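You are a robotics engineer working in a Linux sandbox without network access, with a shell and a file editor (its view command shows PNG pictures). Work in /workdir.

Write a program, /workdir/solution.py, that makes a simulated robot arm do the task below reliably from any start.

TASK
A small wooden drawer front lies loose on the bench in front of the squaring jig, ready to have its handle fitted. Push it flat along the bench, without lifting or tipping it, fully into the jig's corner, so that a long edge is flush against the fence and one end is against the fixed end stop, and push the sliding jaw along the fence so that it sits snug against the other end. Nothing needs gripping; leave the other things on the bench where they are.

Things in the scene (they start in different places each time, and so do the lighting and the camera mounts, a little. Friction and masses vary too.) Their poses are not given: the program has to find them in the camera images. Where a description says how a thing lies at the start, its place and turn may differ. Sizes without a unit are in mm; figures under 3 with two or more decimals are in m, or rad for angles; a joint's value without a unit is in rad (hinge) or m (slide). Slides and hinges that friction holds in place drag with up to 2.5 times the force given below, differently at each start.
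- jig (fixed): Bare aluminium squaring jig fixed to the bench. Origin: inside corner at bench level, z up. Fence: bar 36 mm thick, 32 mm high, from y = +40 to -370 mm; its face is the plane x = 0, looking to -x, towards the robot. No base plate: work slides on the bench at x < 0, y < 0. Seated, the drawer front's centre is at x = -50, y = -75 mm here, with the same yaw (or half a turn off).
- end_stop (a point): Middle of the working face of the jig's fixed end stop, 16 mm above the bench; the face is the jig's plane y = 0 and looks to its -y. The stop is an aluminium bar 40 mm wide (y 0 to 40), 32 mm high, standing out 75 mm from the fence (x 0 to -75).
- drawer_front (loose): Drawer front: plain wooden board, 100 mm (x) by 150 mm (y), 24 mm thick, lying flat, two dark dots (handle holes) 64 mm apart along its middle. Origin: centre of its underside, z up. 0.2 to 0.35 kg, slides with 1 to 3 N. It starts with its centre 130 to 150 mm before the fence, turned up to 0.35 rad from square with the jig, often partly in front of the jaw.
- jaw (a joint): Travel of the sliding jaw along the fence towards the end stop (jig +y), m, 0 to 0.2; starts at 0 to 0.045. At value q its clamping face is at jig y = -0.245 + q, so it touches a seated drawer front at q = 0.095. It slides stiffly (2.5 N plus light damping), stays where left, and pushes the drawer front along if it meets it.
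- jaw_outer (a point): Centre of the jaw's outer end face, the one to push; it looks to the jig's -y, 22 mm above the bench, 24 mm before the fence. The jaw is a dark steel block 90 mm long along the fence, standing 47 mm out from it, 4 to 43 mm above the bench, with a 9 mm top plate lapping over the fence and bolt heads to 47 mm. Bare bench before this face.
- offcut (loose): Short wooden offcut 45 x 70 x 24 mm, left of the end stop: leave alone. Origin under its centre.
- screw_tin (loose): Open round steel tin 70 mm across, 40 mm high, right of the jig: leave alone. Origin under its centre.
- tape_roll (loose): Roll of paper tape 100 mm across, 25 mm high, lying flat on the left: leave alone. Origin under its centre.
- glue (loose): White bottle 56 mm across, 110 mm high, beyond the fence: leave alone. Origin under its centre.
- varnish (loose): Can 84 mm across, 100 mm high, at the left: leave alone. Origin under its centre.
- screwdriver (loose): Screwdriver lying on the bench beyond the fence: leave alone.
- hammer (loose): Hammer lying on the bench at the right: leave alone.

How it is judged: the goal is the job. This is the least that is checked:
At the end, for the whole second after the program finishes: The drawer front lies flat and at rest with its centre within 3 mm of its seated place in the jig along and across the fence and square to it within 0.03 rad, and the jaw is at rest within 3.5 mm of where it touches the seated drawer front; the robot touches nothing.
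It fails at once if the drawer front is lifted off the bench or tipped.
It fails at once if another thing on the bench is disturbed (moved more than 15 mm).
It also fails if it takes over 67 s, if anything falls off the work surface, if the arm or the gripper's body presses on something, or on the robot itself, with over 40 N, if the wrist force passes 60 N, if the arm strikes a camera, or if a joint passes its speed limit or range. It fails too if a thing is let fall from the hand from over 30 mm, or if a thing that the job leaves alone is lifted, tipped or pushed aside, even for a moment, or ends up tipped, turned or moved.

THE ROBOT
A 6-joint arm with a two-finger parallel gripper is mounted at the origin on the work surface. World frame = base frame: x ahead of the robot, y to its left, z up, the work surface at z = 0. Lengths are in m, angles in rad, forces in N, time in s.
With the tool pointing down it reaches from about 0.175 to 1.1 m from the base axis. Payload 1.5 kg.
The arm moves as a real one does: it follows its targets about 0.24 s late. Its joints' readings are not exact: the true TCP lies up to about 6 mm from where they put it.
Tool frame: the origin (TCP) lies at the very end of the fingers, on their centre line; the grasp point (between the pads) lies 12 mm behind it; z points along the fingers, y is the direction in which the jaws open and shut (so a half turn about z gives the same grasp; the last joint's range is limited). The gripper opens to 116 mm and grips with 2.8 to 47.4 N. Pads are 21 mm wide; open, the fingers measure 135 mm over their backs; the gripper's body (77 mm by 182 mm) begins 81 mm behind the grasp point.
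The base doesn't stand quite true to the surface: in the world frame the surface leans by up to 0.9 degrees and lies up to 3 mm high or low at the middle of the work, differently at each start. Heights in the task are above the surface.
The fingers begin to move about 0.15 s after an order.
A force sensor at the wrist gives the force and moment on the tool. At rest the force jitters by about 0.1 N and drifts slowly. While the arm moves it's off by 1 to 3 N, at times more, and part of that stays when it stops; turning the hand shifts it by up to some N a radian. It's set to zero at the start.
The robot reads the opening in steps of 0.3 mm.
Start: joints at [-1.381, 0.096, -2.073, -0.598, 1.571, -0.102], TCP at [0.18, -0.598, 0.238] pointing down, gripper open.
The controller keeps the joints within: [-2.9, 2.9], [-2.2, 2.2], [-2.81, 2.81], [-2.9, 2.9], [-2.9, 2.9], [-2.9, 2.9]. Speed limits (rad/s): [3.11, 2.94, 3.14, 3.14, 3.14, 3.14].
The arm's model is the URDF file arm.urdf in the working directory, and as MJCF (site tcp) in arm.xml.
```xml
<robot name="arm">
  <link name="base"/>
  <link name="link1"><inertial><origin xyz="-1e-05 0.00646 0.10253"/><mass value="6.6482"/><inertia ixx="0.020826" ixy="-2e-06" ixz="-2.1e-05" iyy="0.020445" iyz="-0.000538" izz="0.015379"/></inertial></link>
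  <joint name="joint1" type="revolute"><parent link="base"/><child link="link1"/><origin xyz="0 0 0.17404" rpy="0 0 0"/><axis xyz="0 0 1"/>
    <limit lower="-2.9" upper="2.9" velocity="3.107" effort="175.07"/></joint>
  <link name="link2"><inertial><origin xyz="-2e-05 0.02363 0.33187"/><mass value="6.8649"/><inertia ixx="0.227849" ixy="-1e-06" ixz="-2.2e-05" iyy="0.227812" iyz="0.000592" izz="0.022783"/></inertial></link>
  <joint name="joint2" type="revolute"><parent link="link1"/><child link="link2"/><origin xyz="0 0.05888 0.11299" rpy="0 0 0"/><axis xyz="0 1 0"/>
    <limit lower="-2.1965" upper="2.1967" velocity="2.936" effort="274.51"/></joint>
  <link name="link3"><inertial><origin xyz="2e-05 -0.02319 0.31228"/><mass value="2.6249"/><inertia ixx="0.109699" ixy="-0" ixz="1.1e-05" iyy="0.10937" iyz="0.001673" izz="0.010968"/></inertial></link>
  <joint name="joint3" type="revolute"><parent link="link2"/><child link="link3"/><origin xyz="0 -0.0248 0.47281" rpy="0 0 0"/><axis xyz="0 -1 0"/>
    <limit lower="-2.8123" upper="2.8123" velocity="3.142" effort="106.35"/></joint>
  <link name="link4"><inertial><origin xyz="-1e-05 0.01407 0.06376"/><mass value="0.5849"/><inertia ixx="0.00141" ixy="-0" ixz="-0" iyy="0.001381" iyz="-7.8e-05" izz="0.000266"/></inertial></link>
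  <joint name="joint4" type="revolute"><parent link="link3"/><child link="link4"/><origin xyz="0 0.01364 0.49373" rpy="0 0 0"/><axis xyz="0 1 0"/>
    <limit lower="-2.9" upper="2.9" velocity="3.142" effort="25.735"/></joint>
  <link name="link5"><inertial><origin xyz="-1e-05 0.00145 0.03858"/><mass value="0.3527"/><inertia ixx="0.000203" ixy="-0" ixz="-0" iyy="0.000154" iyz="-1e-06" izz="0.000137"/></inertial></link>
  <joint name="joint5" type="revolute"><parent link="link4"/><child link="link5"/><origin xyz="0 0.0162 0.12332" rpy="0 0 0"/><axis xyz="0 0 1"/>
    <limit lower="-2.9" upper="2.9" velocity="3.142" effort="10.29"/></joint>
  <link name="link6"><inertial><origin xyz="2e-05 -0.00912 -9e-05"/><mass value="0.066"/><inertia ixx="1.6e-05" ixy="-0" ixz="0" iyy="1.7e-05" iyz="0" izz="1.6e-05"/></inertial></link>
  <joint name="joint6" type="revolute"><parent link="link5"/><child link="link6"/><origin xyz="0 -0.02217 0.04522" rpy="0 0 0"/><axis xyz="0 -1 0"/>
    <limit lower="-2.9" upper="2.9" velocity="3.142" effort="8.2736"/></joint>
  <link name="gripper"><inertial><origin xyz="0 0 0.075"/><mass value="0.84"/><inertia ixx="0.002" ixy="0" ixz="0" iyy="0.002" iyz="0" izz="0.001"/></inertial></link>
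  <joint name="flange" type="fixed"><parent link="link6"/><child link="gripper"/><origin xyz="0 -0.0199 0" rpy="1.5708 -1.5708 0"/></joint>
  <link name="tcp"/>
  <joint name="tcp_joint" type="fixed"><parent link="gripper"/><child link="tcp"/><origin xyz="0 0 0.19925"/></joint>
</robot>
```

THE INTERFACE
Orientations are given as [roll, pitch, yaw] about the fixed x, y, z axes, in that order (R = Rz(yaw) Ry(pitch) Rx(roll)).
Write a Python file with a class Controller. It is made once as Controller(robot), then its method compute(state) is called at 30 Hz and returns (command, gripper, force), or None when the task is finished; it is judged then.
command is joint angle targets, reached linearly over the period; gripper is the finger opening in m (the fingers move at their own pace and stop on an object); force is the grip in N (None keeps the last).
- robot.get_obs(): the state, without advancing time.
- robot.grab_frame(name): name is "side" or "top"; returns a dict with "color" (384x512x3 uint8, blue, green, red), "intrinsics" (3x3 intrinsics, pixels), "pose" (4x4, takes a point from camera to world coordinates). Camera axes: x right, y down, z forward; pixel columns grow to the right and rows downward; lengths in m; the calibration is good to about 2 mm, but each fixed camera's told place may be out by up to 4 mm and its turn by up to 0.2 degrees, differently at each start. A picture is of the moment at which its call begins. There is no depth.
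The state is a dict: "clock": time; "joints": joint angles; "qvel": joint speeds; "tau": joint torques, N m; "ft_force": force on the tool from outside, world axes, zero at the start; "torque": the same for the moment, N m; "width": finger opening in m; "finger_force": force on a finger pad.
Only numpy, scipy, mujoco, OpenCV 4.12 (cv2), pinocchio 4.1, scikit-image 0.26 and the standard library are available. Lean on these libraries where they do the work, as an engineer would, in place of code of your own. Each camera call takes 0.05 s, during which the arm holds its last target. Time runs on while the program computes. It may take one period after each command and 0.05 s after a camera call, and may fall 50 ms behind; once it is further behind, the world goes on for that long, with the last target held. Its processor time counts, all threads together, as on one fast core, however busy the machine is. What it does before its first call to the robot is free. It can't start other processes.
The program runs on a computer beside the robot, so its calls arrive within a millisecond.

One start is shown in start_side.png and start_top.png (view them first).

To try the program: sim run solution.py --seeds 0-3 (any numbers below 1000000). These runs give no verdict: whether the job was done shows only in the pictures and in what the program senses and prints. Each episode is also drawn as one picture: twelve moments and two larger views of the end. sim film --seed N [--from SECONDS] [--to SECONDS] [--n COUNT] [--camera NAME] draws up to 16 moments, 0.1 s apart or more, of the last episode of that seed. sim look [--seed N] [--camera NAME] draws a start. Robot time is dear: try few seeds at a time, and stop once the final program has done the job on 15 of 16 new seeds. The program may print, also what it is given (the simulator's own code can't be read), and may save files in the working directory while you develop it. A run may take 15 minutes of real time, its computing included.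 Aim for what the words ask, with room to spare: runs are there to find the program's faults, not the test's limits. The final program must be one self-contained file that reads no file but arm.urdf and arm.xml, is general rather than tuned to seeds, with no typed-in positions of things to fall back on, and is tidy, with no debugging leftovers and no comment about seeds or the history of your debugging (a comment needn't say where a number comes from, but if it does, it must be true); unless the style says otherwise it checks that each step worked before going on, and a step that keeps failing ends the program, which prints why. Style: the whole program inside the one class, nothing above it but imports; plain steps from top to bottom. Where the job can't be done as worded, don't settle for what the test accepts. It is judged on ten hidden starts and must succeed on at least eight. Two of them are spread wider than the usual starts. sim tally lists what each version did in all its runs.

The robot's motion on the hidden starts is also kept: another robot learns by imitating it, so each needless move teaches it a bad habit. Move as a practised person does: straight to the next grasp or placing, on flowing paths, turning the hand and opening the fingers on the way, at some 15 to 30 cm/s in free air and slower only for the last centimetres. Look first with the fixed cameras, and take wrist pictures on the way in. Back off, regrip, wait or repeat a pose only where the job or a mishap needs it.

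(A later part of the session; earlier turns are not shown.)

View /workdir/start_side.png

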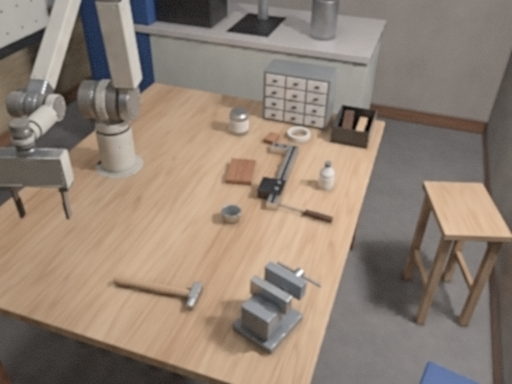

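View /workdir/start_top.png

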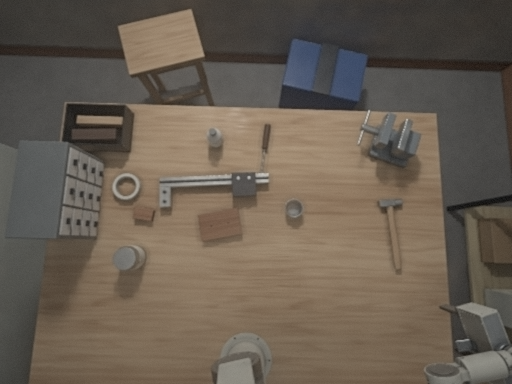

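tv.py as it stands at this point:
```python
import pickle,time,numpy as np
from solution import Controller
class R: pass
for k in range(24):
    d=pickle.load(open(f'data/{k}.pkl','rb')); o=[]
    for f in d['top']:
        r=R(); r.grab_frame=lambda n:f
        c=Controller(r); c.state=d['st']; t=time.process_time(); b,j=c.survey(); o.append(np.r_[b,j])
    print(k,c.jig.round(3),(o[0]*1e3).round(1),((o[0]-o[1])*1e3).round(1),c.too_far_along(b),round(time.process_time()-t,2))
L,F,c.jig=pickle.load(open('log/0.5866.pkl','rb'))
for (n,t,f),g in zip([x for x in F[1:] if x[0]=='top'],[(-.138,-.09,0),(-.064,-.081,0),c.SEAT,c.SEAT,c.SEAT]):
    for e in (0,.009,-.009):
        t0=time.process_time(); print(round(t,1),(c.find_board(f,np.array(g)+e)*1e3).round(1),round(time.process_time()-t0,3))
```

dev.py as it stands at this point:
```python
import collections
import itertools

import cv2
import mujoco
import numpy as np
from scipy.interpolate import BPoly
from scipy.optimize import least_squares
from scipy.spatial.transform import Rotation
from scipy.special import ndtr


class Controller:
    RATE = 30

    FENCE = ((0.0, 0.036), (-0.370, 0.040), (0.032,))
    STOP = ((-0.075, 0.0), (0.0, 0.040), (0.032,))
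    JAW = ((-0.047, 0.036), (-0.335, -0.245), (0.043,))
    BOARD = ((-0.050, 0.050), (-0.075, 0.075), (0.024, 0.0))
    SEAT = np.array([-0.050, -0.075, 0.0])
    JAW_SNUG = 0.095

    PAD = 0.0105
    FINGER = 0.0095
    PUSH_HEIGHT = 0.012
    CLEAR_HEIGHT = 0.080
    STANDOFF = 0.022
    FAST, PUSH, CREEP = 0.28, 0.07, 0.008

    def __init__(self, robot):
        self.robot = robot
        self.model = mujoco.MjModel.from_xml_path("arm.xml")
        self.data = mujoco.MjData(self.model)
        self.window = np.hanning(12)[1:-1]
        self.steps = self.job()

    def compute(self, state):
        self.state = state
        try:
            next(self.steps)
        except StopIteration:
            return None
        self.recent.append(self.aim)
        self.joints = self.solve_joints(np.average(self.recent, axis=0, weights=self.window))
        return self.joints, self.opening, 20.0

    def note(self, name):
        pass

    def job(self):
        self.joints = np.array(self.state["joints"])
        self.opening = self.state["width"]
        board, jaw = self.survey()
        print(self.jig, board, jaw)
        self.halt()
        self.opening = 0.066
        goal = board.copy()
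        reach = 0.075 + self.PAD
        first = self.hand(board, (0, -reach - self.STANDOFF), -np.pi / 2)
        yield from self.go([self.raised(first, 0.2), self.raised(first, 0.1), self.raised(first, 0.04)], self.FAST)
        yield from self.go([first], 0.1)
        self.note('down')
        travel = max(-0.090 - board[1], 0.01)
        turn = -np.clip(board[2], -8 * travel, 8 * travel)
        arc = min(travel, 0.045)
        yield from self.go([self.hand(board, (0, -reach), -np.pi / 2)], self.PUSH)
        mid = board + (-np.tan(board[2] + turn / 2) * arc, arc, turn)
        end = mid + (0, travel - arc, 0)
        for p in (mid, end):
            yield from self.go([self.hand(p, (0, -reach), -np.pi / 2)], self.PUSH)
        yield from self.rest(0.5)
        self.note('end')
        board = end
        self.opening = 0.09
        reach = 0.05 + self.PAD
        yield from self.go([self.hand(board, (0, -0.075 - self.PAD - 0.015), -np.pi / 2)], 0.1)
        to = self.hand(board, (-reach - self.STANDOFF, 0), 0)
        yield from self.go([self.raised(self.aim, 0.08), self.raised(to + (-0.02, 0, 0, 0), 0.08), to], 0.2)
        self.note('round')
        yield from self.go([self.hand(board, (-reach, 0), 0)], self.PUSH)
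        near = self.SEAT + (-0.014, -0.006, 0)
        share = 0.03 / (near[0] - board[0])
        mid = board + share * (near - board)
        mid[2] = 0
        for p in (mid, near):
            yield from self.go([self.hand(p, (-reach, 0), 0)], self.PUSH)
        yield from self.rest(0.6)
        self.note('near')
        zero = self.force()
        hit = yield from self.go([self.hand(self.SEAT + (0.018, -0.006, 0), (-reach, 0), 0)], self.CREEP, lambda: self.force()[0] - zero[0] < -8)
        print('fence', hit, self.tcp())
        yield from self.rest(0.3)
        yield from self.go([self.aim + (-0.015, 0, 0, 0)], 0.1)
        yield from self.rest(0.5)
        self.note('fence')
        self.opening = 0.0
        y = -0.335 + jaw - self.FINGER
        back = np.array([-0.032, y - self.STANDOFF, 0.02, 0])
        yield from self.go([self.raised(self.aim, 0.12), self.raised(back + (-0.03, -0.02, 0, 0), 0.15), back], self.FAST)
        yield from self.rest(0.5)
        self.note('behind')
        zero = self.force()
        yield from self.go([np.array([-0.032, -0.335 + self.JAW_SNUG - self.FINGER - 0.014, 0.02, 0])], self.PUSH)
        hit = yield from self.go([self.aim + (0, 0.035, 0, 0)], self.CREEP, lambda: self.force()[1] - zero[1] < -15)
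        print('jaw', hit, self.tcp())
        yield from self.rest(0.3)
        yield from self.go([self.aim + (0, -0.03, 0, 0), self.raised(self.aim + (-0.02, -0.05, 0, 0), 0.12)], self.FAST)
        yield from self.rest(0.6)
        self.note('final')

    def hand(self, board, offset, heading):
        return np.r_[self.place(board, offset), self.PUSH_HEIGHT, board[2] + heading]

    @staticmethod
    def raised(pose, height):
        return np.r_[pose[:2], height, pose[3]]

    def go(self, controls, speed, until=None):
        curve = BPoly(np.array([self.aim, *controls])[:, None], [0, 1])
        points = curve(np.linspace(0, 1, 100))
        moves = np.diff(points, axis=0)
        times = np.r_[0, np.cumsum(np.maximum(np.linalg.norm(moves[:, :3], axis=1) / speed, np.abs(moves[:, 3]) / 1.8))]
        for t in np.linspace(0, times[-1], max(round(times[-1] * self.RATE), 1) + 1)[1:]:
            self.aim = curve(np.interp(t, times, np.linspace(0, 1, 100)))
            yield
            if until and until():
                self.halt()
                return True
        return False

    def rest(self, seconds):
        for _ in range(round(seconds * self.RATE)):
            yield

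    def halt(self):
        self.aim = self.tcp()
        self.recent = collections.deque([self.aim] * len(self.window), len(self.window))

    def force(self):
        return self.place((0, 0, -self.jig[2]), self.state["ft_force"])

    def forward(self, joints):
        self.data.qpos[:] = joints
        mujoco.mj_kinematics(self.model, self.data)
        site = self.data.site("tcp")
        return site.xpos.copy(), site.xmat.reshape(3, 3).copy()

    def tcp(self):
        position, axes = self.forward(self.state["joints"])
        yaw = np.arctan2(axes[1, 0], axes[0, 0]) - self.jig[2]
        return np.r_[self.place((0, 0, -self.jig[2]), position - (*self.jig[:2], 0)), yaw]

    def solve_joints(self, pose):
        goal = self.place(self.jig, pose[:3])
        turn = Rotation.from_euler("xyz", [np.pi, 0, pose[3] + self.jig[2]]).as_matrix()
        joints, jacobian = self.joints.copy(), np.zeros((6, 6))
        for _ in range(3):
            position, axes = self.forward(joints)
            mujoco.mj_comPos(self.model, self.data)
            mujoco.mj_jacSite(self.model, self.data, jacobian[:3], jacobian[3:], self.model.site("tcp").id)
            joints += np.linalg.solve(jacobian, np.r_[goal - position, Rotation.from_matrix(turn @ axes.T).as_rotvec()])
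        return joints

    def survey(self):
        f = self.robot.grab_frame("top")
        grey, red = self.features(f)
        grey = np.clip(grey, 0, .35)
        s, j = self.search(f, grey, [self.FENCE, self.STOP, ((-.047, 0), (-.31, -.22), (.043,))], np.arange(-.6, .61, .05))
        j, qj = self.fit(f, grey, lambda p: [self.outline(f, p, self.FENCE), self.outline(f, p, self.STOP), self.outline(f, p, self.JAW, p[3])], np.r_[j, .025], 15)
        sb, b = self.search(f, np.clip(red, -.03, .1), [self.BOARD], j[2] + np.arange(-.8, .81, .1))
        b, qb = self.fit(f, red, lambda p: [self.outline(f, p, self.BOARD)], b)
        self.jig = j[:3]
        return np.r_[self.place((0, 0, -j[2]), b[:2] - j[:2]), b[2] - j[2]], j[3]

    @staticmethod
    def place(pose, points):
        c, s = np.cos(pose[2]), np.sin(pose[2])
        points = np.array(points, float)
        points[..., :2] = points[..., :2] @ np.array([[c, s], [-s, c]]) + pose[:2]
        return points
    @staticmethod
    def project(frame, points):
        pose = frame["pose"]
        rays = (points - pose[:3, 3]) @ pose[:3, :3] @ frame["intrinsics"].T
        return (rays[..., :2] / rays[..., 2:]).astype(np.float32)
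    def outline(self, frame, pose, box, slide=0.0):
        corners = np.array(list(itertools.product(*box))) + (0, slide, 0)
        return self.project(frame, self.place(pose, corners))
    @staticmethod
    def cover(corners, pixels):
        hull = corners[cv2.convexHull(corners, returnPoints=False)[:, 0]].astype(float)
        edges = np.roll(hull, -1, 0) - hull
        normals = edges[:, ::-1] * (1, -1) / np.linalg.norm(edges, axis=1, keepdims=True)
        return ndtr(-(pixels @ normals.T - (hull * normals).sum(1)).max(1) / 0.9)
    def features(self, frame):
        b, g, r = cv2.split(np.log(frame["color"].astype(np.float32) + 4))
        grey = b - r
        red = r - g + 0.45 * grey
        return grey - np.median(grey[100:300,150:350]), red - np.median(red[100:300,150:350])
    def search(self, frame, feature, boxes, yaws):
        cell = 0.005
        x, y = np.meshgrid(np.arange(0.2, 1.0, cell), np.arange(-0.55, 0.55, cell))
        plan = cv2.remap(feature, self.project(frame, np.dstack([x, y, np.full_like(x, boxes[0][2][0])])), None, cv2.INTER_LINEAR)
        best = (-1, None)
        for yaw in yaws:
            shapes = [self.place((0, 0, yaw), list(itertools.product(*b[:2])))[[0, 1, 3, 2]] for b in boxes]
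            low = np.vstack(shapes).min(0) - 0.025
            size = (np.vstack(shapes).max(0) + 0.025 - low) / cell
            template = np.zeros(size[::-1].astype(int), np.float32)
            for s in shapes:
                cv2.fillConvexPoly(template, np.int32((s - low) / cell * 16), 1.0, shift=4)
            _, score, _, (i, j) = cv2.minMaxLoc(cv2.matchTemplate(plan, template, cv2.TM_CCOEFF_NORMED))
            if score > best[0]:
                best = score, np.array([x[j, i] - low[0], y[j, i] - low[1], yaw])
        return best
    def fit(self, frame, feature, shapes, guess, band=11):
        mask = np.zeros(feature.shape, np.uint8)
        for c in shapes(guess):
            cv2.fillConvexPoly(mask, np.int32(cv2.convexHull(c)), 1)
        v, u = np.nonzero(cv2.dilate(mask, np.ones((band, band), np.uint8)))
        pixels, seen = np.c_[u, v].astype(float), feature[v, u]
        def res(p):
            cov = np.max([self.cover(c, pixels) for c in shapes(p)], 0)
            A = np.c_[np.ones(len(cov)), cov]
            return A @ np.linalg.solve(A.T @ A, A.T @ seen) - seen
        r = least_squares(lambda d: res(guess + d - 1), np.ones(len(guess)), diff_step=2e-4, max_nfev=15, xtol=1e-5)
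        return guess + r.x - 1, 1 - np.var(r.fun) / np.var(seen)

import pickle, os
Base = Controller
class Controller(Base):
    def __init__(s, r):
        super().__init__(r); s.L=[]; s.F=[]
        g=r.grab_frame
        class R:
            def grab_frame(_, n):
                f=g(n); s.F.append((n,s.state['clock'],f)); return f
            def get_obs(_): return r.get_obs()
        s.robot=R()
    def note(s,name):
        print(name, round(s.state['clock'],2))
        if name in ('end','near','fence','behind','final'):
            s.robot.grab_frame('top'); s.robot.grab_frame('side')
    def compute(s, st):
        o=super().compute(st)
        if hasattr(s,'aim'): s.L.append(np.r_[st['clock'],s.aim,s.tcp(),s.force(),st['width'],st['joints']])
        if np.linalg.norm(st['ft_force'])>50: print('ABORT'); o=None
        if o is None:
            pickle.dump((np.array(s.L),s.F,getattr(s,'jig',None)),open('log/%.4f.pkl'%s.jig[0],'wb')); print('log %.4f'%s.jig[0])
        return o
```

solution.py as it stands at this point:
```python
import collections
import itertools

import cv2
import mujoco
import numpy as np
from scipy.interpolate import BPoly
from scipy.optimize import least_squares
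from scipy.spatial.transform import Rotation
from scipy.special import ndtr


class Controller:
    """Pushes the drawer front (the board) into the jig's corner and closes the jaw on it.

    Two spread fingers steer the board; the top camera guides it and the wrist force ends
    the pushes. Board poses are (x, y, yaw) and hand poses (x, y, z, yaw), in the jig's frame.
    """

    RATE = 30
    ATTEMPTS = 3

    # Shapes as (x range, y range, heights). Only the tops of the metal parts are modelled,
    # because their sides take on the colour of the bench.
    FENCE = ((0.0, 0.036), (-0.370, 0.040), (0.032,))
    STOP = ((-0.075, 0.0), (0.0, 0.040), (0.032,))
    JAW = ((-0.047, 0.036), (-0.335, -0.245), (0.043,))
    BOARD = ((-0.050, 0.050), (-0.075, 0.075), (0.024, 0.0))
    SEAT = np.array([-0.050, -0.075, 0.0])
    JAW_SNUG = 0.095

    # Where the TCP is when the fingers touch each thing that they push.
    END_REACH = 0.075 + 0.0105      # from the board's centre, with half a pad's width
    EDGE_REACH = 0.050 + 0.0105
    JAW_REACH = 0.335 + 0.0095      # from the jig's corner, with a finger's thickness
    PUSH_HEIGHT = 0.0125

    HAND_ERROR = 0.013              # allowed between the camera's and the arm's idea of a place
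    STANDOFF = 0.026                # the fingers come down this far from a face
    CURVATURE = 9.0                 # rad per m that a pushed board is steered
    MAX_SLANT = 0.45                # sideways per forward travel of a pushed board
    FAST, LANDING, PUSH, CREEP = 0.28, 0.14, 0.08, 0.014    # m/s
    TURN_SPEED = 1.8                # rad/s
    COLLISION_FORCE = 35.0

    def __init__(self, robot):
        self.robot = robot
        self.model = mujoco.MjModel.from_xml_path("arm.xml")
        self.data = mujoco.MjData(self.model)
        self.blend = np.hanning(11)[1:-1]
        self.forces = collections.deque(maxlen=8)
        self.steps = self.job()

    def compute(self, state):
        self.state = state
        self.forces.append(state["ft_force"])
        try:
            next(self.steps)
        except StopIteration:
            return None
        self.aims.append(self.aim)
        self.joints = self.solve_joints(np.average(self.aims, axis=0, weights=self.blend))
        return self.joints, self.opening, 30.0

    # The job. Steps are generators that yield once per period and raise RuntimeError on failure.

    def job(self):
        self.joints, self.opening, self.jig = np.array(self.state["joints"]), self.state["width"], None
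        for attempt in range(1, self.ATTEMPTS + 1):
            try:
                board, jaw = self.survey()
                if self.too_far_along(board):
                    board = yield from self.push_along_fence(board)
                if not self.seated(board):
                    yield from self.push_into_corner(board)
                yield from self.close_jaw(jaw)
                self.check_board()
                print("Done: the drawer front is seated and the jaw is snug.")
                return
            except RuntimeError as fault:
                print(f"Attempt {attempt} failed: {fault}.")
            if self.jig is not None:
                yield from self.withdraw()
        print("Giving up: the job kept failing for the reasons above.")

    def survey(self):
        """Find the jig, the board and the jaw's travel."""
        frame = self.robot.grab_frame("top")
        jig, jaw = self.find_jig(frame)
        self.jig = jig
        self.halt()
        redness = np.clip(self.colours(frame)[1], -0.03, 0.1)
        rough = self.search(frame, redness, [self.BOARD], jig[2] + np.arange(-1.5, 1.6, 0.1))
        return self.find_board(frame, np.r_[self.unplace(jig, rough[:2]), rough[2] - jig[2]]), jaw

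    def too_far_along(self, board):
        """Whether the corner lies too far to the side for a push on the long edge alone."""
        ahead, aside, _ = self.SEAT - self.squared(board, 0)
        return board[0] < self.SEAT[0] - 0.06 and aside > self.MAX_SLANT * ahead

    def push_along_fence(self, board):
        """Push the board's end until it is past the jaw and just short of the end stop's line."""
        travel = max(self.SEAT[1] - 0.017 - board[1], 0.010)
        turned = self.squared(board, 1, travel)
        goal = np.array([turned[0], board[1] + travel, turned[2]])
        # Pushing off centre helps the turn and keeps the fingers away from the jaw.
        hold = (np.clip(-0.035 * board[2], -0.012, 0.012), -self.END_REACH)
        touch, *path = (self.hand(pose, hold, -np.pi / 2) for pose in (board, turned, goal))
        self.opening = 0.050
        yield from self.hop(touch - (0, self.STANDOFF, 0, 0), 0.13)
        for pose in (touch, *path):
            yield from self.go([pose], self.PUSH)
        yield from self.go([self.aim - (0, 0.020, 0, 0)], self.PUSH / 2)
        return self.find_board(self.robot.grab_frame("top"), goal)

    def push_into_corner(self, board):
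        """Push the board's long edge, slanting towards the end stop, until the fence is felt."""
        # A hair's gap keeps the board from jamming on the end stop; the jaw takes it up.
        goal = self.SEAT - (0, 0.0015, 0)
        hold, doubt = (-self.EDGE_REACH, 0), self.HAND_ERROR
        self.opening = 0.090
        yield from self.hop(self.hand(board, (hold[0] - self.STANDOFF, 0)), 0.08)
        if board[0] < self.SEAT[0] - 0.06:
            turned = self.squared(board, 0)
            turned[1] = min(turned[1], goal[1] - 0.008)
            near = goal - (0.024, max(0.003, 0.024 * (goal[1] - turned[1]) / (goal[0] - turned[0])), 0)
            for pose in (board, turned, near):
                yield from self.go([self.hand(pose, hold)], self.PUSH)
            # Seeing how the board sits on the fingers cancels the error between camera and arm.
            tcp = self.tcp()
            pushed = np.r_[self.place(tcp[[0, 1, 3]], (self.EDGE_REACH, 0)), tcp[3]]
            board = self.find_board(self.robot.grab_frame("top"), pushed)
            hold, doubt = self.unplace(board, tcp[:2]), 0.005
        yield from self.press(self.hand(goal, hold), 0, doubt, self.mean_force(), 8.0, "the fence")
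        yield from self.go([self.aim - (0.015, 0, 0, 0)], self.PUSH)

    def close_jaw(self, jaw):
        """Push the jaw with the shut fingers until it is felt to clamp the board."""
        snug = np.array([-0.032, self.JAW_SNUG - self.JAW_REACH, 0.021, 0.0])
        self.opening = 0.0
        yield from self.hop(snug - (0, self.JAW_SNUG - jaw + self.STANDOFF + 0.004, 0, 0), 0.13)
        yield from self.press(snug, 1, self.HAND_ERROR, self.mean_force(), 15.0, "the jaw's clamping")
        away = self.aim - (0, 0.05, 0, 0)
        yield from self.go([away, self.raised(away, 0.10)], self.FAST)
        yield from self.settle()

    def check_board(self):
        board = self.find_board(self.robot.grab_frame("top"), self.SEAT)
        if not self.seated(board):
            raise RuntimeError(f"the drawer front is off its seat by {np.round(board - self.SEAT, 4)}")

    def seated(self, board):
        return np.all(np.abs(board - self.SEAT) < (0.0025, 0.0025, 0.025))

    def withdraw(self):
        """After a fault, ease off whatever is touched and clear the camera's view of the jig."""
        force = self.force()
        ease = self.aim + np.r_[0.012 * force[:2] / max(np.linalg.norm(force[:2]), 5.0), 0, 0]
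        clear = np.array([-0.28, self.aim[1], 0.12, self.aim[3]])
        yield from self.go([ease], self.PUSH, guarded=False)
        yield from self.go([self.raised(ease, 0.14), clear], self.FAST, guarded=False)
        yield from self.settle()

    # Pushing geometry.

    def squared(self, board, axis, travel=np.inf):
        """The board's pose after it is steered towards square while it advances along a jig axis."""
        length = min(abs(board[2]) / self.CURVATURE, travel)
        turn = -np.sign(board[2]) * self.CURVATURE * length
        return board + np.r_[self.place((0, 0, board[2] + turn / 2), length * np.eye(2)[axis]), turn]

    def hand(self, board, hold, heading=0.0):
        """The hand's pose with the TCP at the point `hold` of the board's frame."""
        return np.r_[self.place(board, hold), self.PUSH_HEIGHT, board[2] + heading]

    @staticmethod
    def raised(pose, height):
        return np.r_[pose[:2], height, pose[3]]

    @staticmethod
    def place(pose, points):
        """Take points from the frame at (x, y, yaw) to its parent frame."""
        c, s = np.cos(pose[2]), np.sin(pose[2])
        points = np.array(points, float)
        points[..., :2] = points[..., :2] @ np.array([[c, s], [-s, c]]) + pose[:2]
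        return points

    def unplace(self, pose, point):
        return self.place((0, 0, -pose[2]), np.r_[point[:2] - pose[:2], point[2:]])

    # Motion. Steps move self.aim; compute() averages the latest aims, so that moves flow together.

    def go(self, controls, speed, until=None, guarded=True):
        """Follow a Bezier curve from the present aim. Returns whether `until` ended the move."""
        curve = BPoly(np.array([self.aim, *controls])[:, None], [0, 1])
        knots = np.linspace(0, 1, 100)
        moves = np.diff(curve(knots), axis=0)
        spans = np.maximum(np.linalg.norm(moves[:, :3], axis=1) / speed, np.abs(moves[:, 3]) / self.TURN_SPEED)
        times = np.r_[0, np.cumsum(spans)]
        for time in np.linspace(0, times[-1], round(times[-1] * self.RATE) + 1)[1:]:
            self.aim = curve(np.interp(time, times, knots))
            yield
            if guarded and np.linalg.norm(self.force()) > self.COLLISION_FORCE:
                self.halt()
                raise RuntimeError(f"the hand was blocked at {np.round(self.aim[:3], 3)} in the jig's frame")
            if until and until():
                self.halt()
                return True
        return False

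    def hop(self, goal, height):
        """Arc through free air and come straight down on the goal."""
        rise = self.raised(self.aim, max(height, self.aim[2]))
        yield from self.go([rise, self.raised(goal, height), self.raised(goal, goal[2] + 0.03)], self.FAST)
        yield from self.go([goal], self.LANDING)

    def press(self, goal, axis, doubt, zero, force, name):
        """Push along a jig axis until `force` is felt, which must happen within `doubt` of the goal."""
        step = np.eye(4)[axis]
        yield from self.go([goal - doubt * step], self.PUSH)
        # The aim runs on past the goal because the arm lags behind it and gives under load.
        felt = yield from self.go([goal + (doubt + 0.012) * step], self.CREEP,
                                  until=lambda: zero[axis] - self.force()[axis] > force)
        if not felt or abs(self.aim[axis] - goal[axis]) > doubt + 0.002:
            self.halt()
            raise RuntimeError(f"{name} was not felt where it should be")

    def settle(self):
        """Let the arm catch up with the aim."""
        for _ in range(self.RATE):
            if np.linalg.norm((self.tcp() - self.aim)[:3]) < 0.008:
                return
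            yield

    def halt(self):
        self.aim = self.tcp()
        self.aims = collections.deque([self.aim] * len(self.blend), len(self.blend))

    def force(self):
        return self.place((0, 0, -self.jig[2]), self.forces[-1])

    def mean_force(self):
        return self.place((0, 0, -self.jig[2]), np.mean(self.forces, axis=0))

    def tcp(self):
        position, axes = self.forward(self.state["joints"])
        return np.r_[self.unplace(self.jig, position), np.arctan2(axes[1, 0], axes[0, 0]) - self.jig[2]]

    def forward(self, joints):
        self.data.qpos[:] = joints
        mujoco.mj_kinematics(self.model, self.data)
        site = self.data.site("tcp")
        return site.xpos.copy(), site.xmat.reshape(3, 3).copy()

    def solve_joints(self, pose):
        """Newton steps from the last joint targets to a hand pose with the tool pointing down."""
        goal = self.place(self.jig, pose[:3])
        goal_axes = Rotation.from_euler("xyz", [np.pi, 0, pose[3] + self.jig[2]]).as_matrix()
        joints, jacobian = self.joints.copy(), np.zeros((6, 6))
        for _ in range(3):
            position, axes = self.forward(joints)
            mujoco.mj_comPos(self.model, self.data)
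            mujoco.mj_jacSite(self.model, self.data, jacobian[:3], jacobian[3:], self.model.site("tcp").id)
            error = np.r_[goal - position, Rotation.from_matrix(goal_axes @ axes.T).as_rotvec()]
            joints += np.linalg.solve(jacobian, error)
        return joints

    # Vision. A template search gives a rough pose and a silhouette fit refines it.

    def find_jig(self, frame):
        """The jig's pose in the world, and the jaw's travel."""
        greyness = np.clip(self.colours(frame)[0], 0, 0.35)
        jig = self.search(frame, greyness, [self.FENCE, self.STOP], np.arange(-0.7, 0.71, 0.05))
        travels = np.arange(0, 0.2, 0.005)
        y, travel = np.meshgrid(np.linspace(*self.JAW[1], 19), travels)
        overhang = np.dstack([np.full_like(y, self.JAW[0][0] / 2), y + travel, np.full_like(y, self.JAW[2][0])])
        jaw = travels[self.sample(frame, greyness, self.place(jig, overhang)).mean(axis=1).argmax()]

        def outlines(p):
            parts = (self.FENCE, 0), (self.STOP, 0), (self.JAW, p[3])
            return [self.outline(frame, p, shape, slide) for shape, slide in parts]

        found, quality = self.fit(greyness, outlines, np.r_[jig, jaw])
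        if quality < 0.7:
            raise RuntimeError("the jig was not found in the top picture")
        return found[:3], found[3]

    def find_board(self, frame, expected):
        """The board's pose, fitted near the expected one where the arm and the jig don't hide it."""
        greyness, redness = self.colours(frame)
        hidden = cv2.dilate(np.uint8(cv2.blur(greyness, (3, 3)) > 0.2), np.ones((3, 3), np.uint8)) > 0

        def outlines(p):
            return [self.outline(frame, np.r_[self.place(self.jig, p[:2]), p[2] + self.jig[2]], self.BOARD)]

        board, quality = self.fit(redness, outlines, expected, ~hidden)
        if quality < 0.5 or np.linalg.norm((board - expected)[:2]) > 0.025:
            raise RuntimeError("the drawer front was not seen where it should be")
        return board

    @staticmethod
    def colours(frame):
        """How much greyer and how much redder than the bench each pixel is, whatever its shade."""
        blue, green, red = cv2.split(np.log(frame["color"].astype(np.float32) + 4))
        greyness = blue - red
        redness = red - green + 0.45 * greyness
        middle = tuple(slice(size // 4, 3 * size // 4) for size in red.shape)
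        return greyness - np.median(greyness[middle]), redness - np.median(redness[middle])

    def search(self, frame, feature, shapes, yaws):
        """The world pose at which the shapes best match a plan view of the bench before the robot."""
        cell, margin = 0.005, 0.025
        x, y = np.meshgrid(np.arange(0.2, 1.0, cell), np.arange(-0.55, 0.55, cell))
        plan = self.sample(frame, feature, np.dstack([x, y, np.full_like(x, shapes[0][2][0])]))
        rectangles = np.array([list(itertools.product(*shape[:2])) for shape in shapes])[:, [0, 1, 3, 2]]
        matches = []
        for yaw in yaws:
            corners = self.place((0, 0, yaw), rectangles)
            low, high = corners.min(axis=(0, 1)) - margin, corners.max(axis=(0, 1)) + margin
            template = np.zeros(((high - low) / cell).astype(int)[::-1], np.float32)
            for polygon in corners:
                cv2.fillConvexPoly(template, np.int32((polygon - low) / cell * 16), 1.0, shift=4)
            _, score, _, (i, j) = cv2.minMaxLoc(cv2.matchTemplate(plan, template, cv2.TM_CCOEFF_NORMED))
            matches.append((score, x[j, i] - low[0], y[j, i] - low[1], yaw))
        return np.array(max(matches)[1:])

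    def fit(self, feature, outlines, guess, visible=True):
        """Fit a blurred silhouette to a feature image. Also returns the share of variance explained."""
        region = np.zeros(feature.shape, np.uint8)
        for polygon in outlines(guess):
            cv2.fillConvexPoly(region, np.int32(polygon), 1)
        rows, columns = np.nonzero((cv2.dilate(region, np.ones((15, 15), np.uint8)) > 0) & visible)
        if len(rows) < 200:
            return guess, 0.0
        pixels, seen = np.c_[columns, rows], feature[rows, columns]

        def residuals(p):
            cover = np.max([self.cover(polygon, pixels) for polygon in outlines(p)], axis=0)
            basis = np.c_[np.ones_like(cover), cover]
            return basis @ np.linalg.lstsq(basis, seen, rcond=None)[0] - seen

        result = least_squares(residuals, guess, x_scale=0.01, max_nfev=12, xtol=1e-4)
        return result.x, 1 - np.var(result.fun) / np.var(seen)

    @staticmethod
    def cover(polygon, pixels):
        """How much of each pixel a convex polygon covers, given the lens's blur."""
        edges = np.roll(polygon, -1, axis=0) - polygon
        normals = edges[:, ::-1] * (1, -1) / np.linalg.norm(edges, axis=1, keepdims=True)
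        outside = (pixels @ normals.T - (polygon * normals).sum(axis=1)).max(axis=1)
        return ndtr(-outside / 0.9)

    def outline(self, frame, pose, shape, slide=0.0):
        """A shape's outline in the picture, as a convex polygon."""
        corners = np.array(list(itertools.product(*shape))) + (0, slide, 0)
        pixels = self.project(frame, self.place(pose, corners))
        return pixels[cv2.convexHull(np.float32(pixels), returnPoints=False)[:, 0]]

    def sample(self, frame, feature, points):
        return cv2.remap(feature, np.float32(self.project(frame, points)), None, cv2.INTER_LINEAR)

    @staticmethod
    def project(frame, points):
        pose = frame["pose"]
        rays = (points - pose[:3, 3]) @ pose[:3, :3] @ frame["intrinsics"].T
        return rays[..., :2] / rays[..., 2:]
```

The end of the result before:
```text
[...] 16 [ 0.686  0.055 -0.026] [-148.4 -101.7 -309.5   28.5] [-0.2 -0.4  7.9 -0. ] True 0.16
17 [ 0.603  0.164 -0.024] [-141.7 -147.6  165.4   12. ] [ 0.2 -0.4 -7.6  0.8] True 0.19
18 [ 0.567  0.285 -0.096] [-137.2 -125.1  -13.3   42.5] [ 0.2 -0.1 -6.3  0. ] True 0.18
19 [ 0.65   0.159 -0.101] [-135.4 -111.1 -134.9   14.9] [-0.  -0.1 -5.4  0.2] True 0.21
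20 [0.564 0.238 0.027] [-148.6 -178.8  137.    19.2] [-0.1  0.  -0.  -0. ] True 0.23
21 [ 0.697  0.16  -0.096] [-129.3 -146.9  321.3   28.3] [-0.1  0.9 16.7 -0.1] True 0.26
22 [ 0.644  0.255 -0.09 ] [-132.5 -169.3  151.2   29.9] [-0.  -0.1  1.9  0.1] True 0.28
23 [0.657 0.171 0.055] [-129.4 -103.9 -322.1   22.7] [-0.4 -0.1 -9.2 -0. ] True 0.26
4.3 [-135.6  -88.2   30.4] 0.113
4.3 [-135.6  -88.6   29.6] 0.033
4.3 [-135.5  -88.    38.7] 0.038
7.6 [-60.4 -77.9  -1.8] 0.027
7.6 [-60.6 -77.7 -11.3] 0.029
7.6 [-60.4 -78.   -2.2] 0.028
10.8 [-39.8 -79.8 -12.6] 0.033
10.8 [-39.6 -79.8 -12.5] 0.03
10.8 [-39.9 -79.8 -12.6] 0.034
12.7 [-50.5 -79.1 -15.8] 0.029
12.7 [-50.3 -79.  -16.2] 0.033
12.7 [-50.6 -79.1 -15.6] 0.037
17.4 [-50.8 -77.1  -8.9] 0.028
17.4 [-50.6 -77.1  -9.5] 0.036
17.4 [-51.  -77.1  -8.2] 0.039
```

```bash
cd /workdir; cat > tv2.py <<'E'
import pickle,time,numpy as np,cv2
from solution import Controller
c=Controller(None)
L,F,c.jig=pickle.load(open('log/0.5866.pkl','rb'))
cols=[]
for (n,t,f),g in zip([x for x in F if x[0]=='top'],[(-.136,-.1216,.133),(-.136,-.088,0.02),(-.0636,-.079,0),(-.05,-.079,0),(-.05,-.079,0),c.SEAT]):
    gr,rd=c.colours(f); p=np.r_[c.place(c.jig,g[:2]),g[2]+c.jig[2]]
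    poly=c.outline(f,p,c.BOARD); u,v=(poly.mean(0)-(27,22)).astype(int)
    hid=cv2.dilate(np.uint8(cv2.blur(gr,(3,3))>.2),np.ones((3,3),np.uint8))
    ims=[f['color']*1.5,np.dstack([(rd+.05)*1400]*3),np.dstack([(gr+.3)*300]*2+[(gr+.3)*300+hid*80])]
    o=[]
    for im in ims:
        im=cv2.resize(np.clip(im[v:v+46,u:u+54],0,255).astype(np.uint8),None,fx=6,fy=6,interpolation=cv2.INTER_NEAREST)
        cv2.polylines(im,[np.int32((poly-(u,v)+.5)*6)],True,(0,255,0)); o.append(im)
    cols.append(np.vstack(o))
cv2.imwrite('/tmp/a.png',np.hstack(cols))
E
python tv2.py
```

View /tmp/a.png

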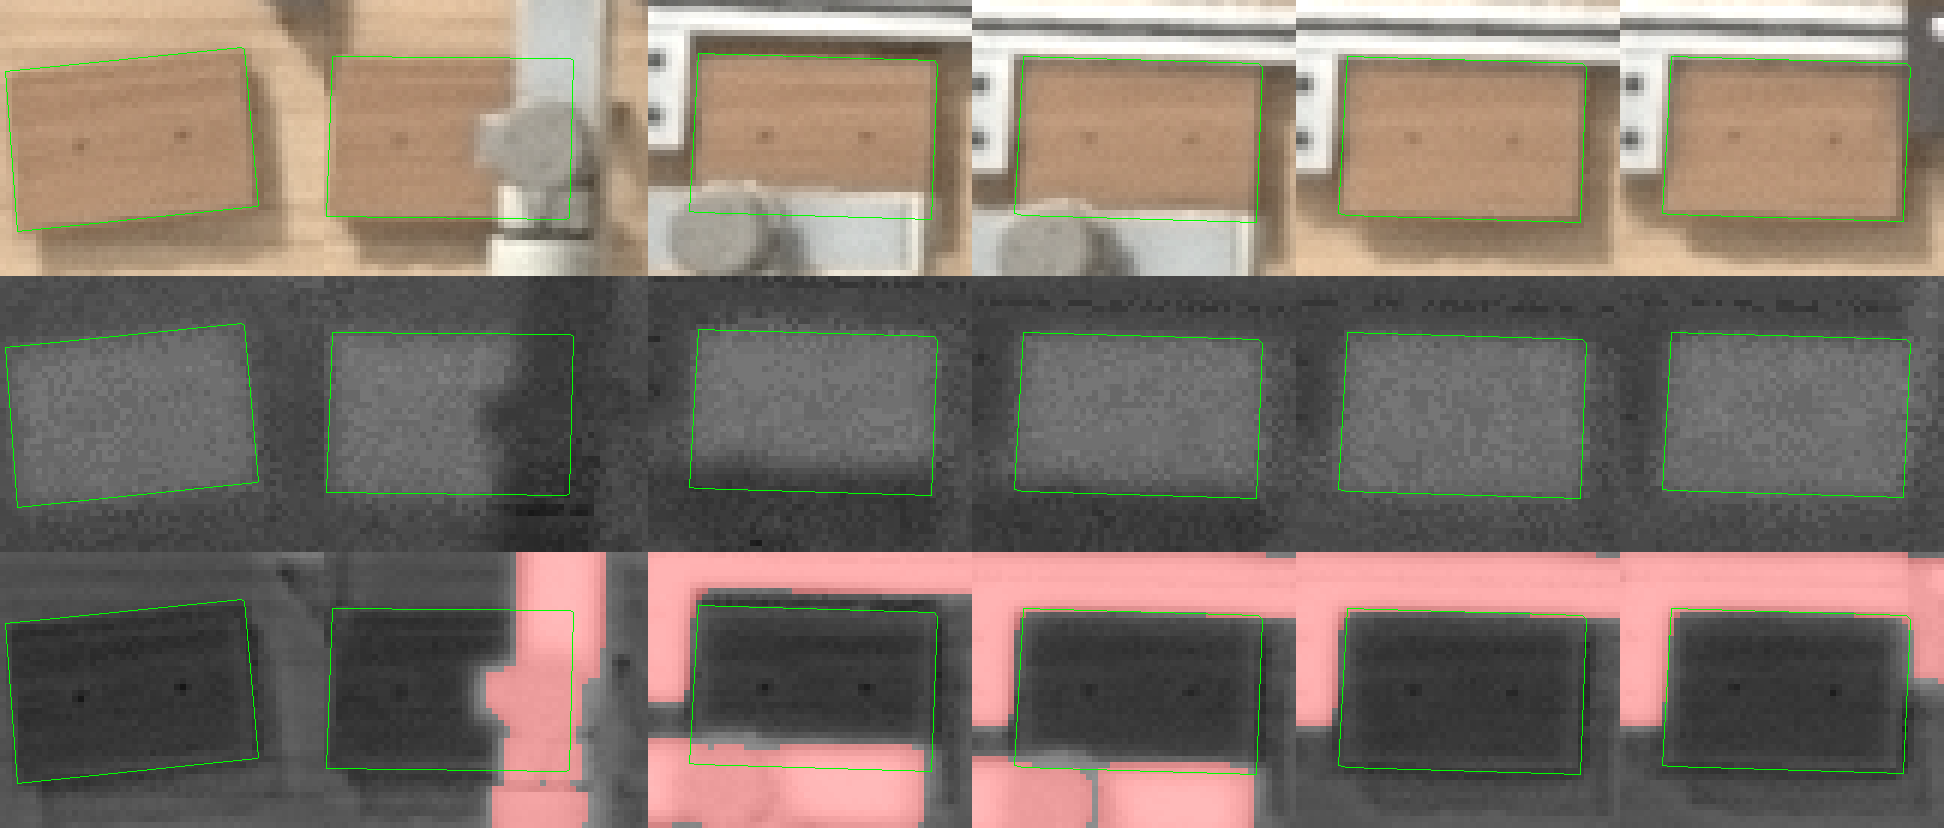

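```bash
cd /workdir; python - <<'E'
s=open('solution.py').read()
a=s.index('        blue, green, red = cv2.split'); b=s.index('    def search')
s=s[:a]+'''        picture = frame["color"].astype(np.float32)
        middle = tuple(slice(size // 4, 3 * size // 4) for size in picture.shape[:2])
        bench = np.median(picture[middle].reshape(-1, 3), axis=0)
        relative = np.log((picture + 4) / (bench + 4))
        # This direction in colour space is blind both to greys and to the bench's own colour.
        red = np.cross(bench, np.ones(3, np.float32))
        return relative[..., 0] - relative[..., 2], picture @ red / (np.linalg.norm(red) * bench.mean())

'''+s[b:]
s=s.replace("np.cross(bench, np.ones(3, np.float32))","np.cross(np.ones(3, np.float32), bench)").replace("(0.024, 0.0))","(0.024,))").replace("-outside / 0.9","-outside / self.BLUR").replace("    @staticmethod\n    def cover(polygon","    def cover(self, polygon").replace("    JAW_SNUG = 0.095\n","    JAW_SNUG = 0.095\n    BLUR = 1.3                      # pixels, of the colours in a picture\n")
open('solution.py','w').write(s)
E
cat > truth.py <<'E'
import numpy as np,cv2
from scipy.optimize import least_squares
def dot(c,f,P,r=3,sg=.75):
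    p=c.project(f,np.array(P)); g=f['color'].astype(float)@[.114,.587,.299]
    u,v=np.round(p).astype(int); w=cv2.GaussianBlur(g,(0,0),.7)[v-2:v+3,u-2:u+3]; j,i=np.unravel_index(w.argmin(),w.shape); u+=i-2; v+=j-2
    U,V=np.meshgrid(np.arange(u-r,u+r+1),np.arange(v-r,v+r+1)); z=g[V,U].ravel(); U=U.ravel(); V=V.ravel()
    def res(q):
        A=np.c_[np.ones(len(z)),U-u,V-v,np.exp(-((U-q[0])**2+(V-q[1])**2)/2/sg**2)]
        return A@np.linalg.lstsq(A,z,rcond=None)[0]-z
    q=least_squares(res,[u+.1,v+.1]).x
    d=f['pose'][:3,:3]@np.linalg.solve(f['intrinsics'],[*q,1]); o=f['pose'][:3,3]
    return c.unplace(c.jig,(o+d*(P[2]-o[2])/d[2])[:2])
def holes(c,f,b):
    h=[dot(c,f,c.place(c.jig,c.place(b,(0,y,.024)))) for y in (-.032,.032)]
    d=h[1]-h[0]; return np.r_[(h[0]+h[1])/2,np.arctan2(-d[0],d[1])]
def jigerr(c,f):
    h=[dot(c,f,c.place(c.jig,(x,.02,.032)),3,1.1) for x in (-.021,-.056)]
    g=f['color'].astype(np.float32)@np.float32([.114,.587,.299]); o=[]
    xs=np.arange(.008,.0281,.0005)
    for ys in (np.arange(-.04,.03,.002),np.arange(-.14,-.07,.002)):
        X,Y=np.meshgrid(xs,ys); p=cv2.remap(g,np.float32(c.project(f,c.place(c.jig,np.dstack([X,Y,X*0+.032])))),None,cv2.INTER_CUBIC).mean(0)
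        w=np.clip(min(p[:8].max(),p[-8:].max())*.9-p,0,None); o.append((w*xs).sum()/w.sum())
    return np.array([np.mean(o)-.018,(h[0][1]+h[1][1])/2-.02,(o[1]-o[0])/.1])
def jawface(c,f):
    g=f['color'].astype(np.float32)@np.float32([.114,.587,.299]); ys=np.arange(-.11,-.19,-.0005)
    X,Y=np.meshgrid([.005,.007,.009],ys); p=c.sample(f,g,c.place(c.jig,np.dstack([X,Y,X*0+.043]))).mean(1)
    m=(np.median(p[:30])+np.percentile(p,10))/2
    return ys[np.argmax(p<m)]+.245
E
cat > tv.py <<'E'
import pickle,time,numpy as np,sys
from solution import Controller
from truth import *
class R: pass
E=[];J=[]
for k in range(24):
    d=pickle.load(open(f'data/{k}.pkl','rb'))
    for f in d['top']:
        r=R(); r.grab_frame=lambda n:f
        c=Controller(r); c.state=d['st']; b,j=c.survey(); E.append(b-holes(c,f,b)); J.append(jigerr(c,f))
    if k<3: rd=c.colours(f)[1]; print(np.percentile(rd[100:300,150:350],[1,10,50,90,98.5]))
E=np.array(E)*1e3;J=np.array(J)*1e3
print('board-holes',E.mean(0),E.std(0),abs(E).max(0),'noise',(E[::2]-E[1::2]).std(0)/1.41); print('jig',J.mean(0),J.std(0))
L,F,c.jig=pickle.load(open('log/0.5866.pkl','rb'))
for (n,t,f),g in zip([x for x in F[1:] if x[0]=='top'],[(-.138,-.09,0),(-.064,-.081,0),c.SEAT,c.SEAT,c.SEAT]):
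    b=c.find_board(f,np.array(g));print(round(t,1),(b*1e3).round(1),(holes(c,f,np.array(g))*1e3).round(1),(jigerr(c,f)*1e3).round(1))
print(jawface(c,f))
E
python tv.py; python tv2.py
```

View /tmp/a.png

```text
[-0.01003889 -0.0033463   0.0033463   0.01003889  0.02677038]
[-0.02615572 -0.01065603 -0.00290619  0.00581238  0.04649905]
[-0.01310156 -0.00750943 -0.0019173   0.00527258  0.02428582]
board-holes [ 0.79958945 -0.4382527   1.26339462] [ 1.19440802  0.58594233 14.1274627 ] [ 3.18560611  2.15649876 39.96217895] noise [ 0.242206    0.28858151 10.75300334]
jig [ 0.87083641  1.21760853 -1.52041737] [0.48837996 0.52957224 2.97242203]
4.3 [-134.   -86.4   45.5] [-136.5  -92.5   56.8] [0.6 1.4 2.9]
7.6 [-61.  -79.9 -44.1] [-63.9 -81.1  25.1] [0.7 1.3 3.2]
10.8 [-39.2 -81.6  -5.8] [-50.2 -80.9  10.9] [0.6 1.4 3.5]
12.7 [-52.2 -80.9  -5.1] [-50.7 -80.3   5.2] [0.7 1.3 3.4]
17.4 [-53.1 -76.6   2.7] [-49.9 -74.4 -11.8] [0.7 1.4 3.3]
0.09549999999999997
```

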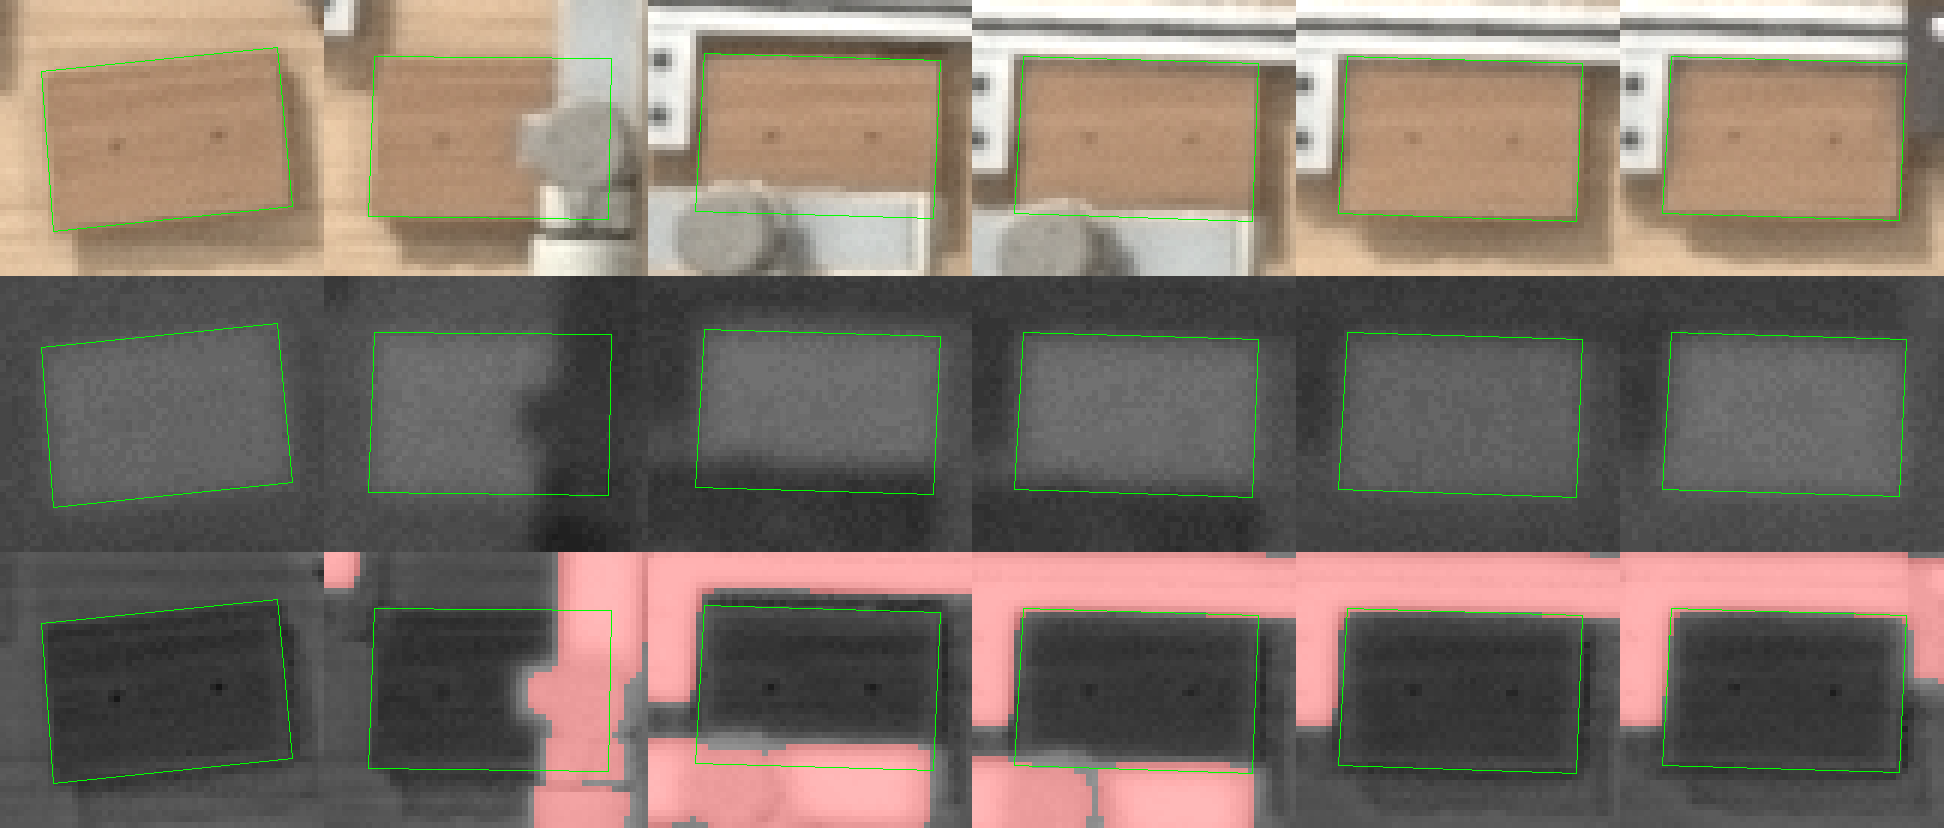

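```bash
cd /workdir; python - <<'E'
s=open('solution.py').read()
s=s.replace('''            raise RuntimeError("the drawer front was not seen where it should be")
        return board
''','''            raise RuntimeError("the drawer front was not seen where it should be")
        return self.centre_on_holes(frame, board, hidden)

    def centre_on_holes(self, frame, board, hidden):
        """Refine the board's centre from its handle holes, if in view: shadows don't shift them."""
        shifts = np.dstack([*np.meshgrid(*[np.linspace(-0.005, 0.005, 41)] * 2), np.zeros((41, 41))])
        places = [self.place(self.jig, hole + shifts) for hole in self.place(board, self.HOLES)]
        near_hidden = cv2.dilate(np.float32(hidden), np.ones((3, 3), np.uint8))
        if any(self.sample(frame, near_hidden, points).any() for points in places):
            return board
        shade = cv2.cvtColor(np.float32(frame["color"]), cv2.COLOR_BGR2GRAY)
        spots = cv2.GaussianBlur(shade, (0, 0), 1.6) - cv2.GaussianBlur(shade, (0, 0), 0.8)
        score = sum(self.sample(frame, spots, points) for points in places)
        return board + shifts.reshape(-1, 3)[score.argmax()]
''')
s=s.replace("None, cv2.INTER_LINEAR)","None, cv2.INTER_CUBIC)")
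s=s.replace("    SEAT = np","    HOLES = ((0.0, -0.032, 0.024), (0.0, 0.032, 0.024))\n    SEAT = np")
s=s.replace("np.clip(self.colours(frame)[1], -0.03, 0.1)","np.clip(self.colours(frame)[1], -0.01, 0.04)")
s=s.replace('''        return np.all(np.abs(board - self.SEAT) < (0.0025, 0.0025, 0.025))''','''        """A centre this close to both faces of the corner also leaves no room to be out of square."""
        gaps = (self.SEAT - board)[:2]
        return np.all((-0.005 < gaps) & (gaps < 0.002))''')
s=s.replace("doubt = self.unplace(board, tcp[:2]), 0.005","doubt = self.unplace(board, tcp[:2]), 0.006").replace("(0, 0.0015, 0)","(0, 0.002, 0)")
open('solution.py','w').write(s)
E
python tv.py
cat > mkdev.sh <<'E'
cat solution.py > dev.py
cat truth.py >> dev.py
cat >> dev.py <<'F'

import pickle, os
Base = Controller
mm=lambda a:(np.array(a)*1e3).round(1)
class Controller(Base):
    def __init__(s, r):
        super().__init__(r); s.L=[]; s.F=[]; s.M=[]
        g=r.grab_frame
        class R:
            def grab_frame(_, n):
                f=g(n); s.F.append((n,s.state['clock'],f)); return f
        s.robot=R()
    def find_board(s,f,e):
        s.M.append((f,np.array(e),s.tcp()))
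        b=super().find_board(f,e); print('%.1f board'%s.state['clock'],mm(b),'vs expected',mm(b-e),'holes moved',mm(b-s.pre)[:2],'q %.2f'%s.q); return b
    def fit(s,*a):
        p,s.q=super().fit(*a); return p,s.q
    def centre_on_holes(s,f,b,h):
        s.pre=b; return super().centre_on_holes(f,b,h)
    def press(s,goal,axis,*a):
        if axis==1 and os.path.exists('extra'): s.robot.grab_frame('top')
        yield from super().press(goal,axis,*a)
        print('%.1f press'%s.state['clock'],axis,'tcp-goal',mm(s.aim-goal))
    def compute(s, st):
        o=super().compute(st)
        if hasattr(s,'aim'): s.L.append(np.r_[st['clock'],s.aim,s.tcp(),s.force(),st['width'],st['joints']])
        if o is None:
            f=s.F[-1][2]; je=jigerr(s,f)
            print('CHECK seat error',mm(holes(s,f,s.SEAT)-s.SEAT-je)[:2],'jaw error',mm(jawface(s,f)-je[1]-.095))
            pickle.dump((np.array(s.L),s.F,s.jig),open('log/%.4f.pkl'%s.jig[0],'wb')); pickle.dump(s.M,open('log/%.4f.m'%s.jig[0],'wb')); print('log %.4f'%s.jig[0])
        return o
F
E
touch extra; sh mkdev.sh; sim run dev.py --seeds 0-3
```

```text
[-0.01003889 -0.0033463   0.0033463   0.01003889  0.02677038]
[-0.02615572 -0.01065603 -0.00290619  0.00581238  0.04649905]
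[-0.01310156 -0.00750943 -0.0019173   0.00527258  0.02428582]
board-holes [ 0.00897845 -0.02631185  1.41835893] [ 0.19929247  0.15369351 14.12723474] [ 0.68203295  0.58136967 39.96217895] noise [ 0.17008057  0.127927   10.86966159]
jig [ 0.87143474  1.21757174 -1.51930447] [0.48805708 0.5295839  2.97427187]
4.3 [-134.   -86.4   45.5] [-136.5  -92.5   56.8] [0.6 1.4 2.9]
7.6 [-64.2 -81.4 -44.1] [-63.9 -81.1  25.1] [0.7 1.3 3.2]
10.8 [-44.2 -82.3  -5.8] [-50.2 -80.9  10.9] [0.6 1.4 3.5]
12.7 [-50.7 -80.4  -5.1] [-50.7 -80.3   5.2] [0.7 1.3 3.4]
17.4 [-49.9 -74.3   2.7] [-49.9 -74.4 -11.8] [0.7 1.4 3.3]
0.09499999999999997
seed 0: ran (13.37 s, 0.19 s of it while the program computed)
  peaks (forces smoothed over 0.04 s; joint_speed as a share of its limit): {'wrist_N': 20.52, 'joint_speed': 0.48}
  printed:
    0.0 board [-132.7 -129.6   21. ] vs expected [-1.2 -1.4 21. ] holes moved [-1.5  0. ] q 0.93
    4.0 board [-129.2  -92.     6.2] vs expected [ 3.5 -0.   6.2] holes moved [0. 0.] q 0.83
    6.2 board [-96.6 -87.  -16.8] vs expected [  5.9  -0.8 -22.2] holes moved [-4.3 -0.8] q 0.79
    7.3 press 0 tcp-goal [-0.1  0.6 -0.1 -0.5]
    11.2 press 1 tcp-goal [ 4.4 -4.5  1.8 -2.3]
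    11.9 board [-49.4 -74.6 -11.6] vs expected [  0.6   0.4 -11.6] holes moved [4.5 1.3] q 0.91
    Done: the drawer front is seated and the jaw is snug.
    CHECK seat error [-0.  -0.8] jaw error -0.6
    log 0.6246
seed 1: ran (13.6 s, 0.18 s of it while the program computed)
  peaks (forces smoothed over 0.04 s; joint_speed as a share of its limit): {'wrist_N': 25.77, 'joint_speed': 0.51}
  printed:
    0.0 board [-147.2 -121.8  223.2] vs expected [ 1.4 -0.1 23.2] holes moved [1.8 0.3] q 0.96
    3.9 board [-147.9  -92.3   31.7] vs expected [ 2.1 -0.3 31.7] holes moved [0. 0.] q 0.86
    6.4 board [-103.1  -81.4    9.7] vs expected [-0.6  4.2  9.4] holes moved [0. 0.] q 0.91
    7.6 press 0 tcp-goal [ 1.   0.1 -0.2 -1. ]
    11.4 press 1 tcp-goal [ 2.9 -8.6  0.4 -3.3]
    12.2 board [-49.  -74.2  -5.1] vs expected [ 1.   0.8 -5.1] holes moved [3.  2.3] q 0.89
    Done: the drawer front is seated and the jaw is snug.
    CHECK seat error [-0.4  0.1] jaw error 8.8
    log 0.6828
seed 2: ran (14.34 s, 0.12 s of it while the program computed)
  peaks (forces smoothed over 0.04 s; joint_speed as a share of its limit): {'wrist_N': 28.94, 'joint_speed': 0.49}
  printed:
    0.0 board [-135.3 -171.2 -139.4] vs expected [  0.2   2.  -39.4] holes moved [0.3 0.8] q 0.91
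    4.7 board [-137.5  -94.5   23.3] vs expected [-3.3 -2.5 23.3] holes moved [0. 0.] q 0.89
    7.1 board [-96.3 -86.6 -12.3] vs expected [  6.7   0.6 -13.3] holes moved [-3.  -1.8] q 0.88
    8.1 press 0 tcp-goal [-0.2  0.1 -0.2 -0.4]
    12.2 press 1 tcp-goal [ 1.  -3.8  1.7 -2.7]
    13.0 board [-50.3 -74.3   3.2] vs expected [-0.3  0.7  3.2] holes moved [1. 1.] q 0.93
    Done: the drawer front is seated and the jaw is snug.
    CHECK seat error [-1.3 -1.5] jaw error -1.6
    log 0.6751
seed 3: ran (14.92 s, 0.1 s of it while the program computed)
  peaks (forces smoothed over 0.04 s; joint_speed as a share of its limit): {'wrist_N': 20.32, 'joint_speed': 0.51}
  printed:
    0.0 board [-140.  -140.7  160.1] vs expected [ -0.7   2.2 -39.9] holes moved [-1.   0.5] q 0.91
    4.3 board [-143.   -99.3   13.4] vs expected [-1.6 -7.3 13.4] holes moved [0. 0.] q 0.86
    6.7 board [-96.3 -87.9   5.4] vs expected [6.  1.8 4.9] holes moved [0. 0.] q 0.83
    8.1 press 0 tcp-goal [ 3.6  0.1 -0.3 -0.9]
    12.8 press 1 tcp-goal [-0.2  1.4  0.  -2.8]
    13.6 board [-48.9 -73.4  22.3] vs expected [ 1.1  1.6 22.3] holes moved [4.7 2. ] q 0.91
    Done: the drawer front is seated and the jaw is snug.
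    CHECK seat error [-0.1 -0.7] jaw error -0.3
    log 0.6750
seed 0 drawn, picture: /workdir/pics/film_31_0.png
seed 1 drawn, picture: /workdir/pics/film_31_1.png
seed 2 drawn, picture: /workdir/pics/film_31_2.png
seed 3 drawn, picture: /workdir/pics/film_31_3.png
4 run
```

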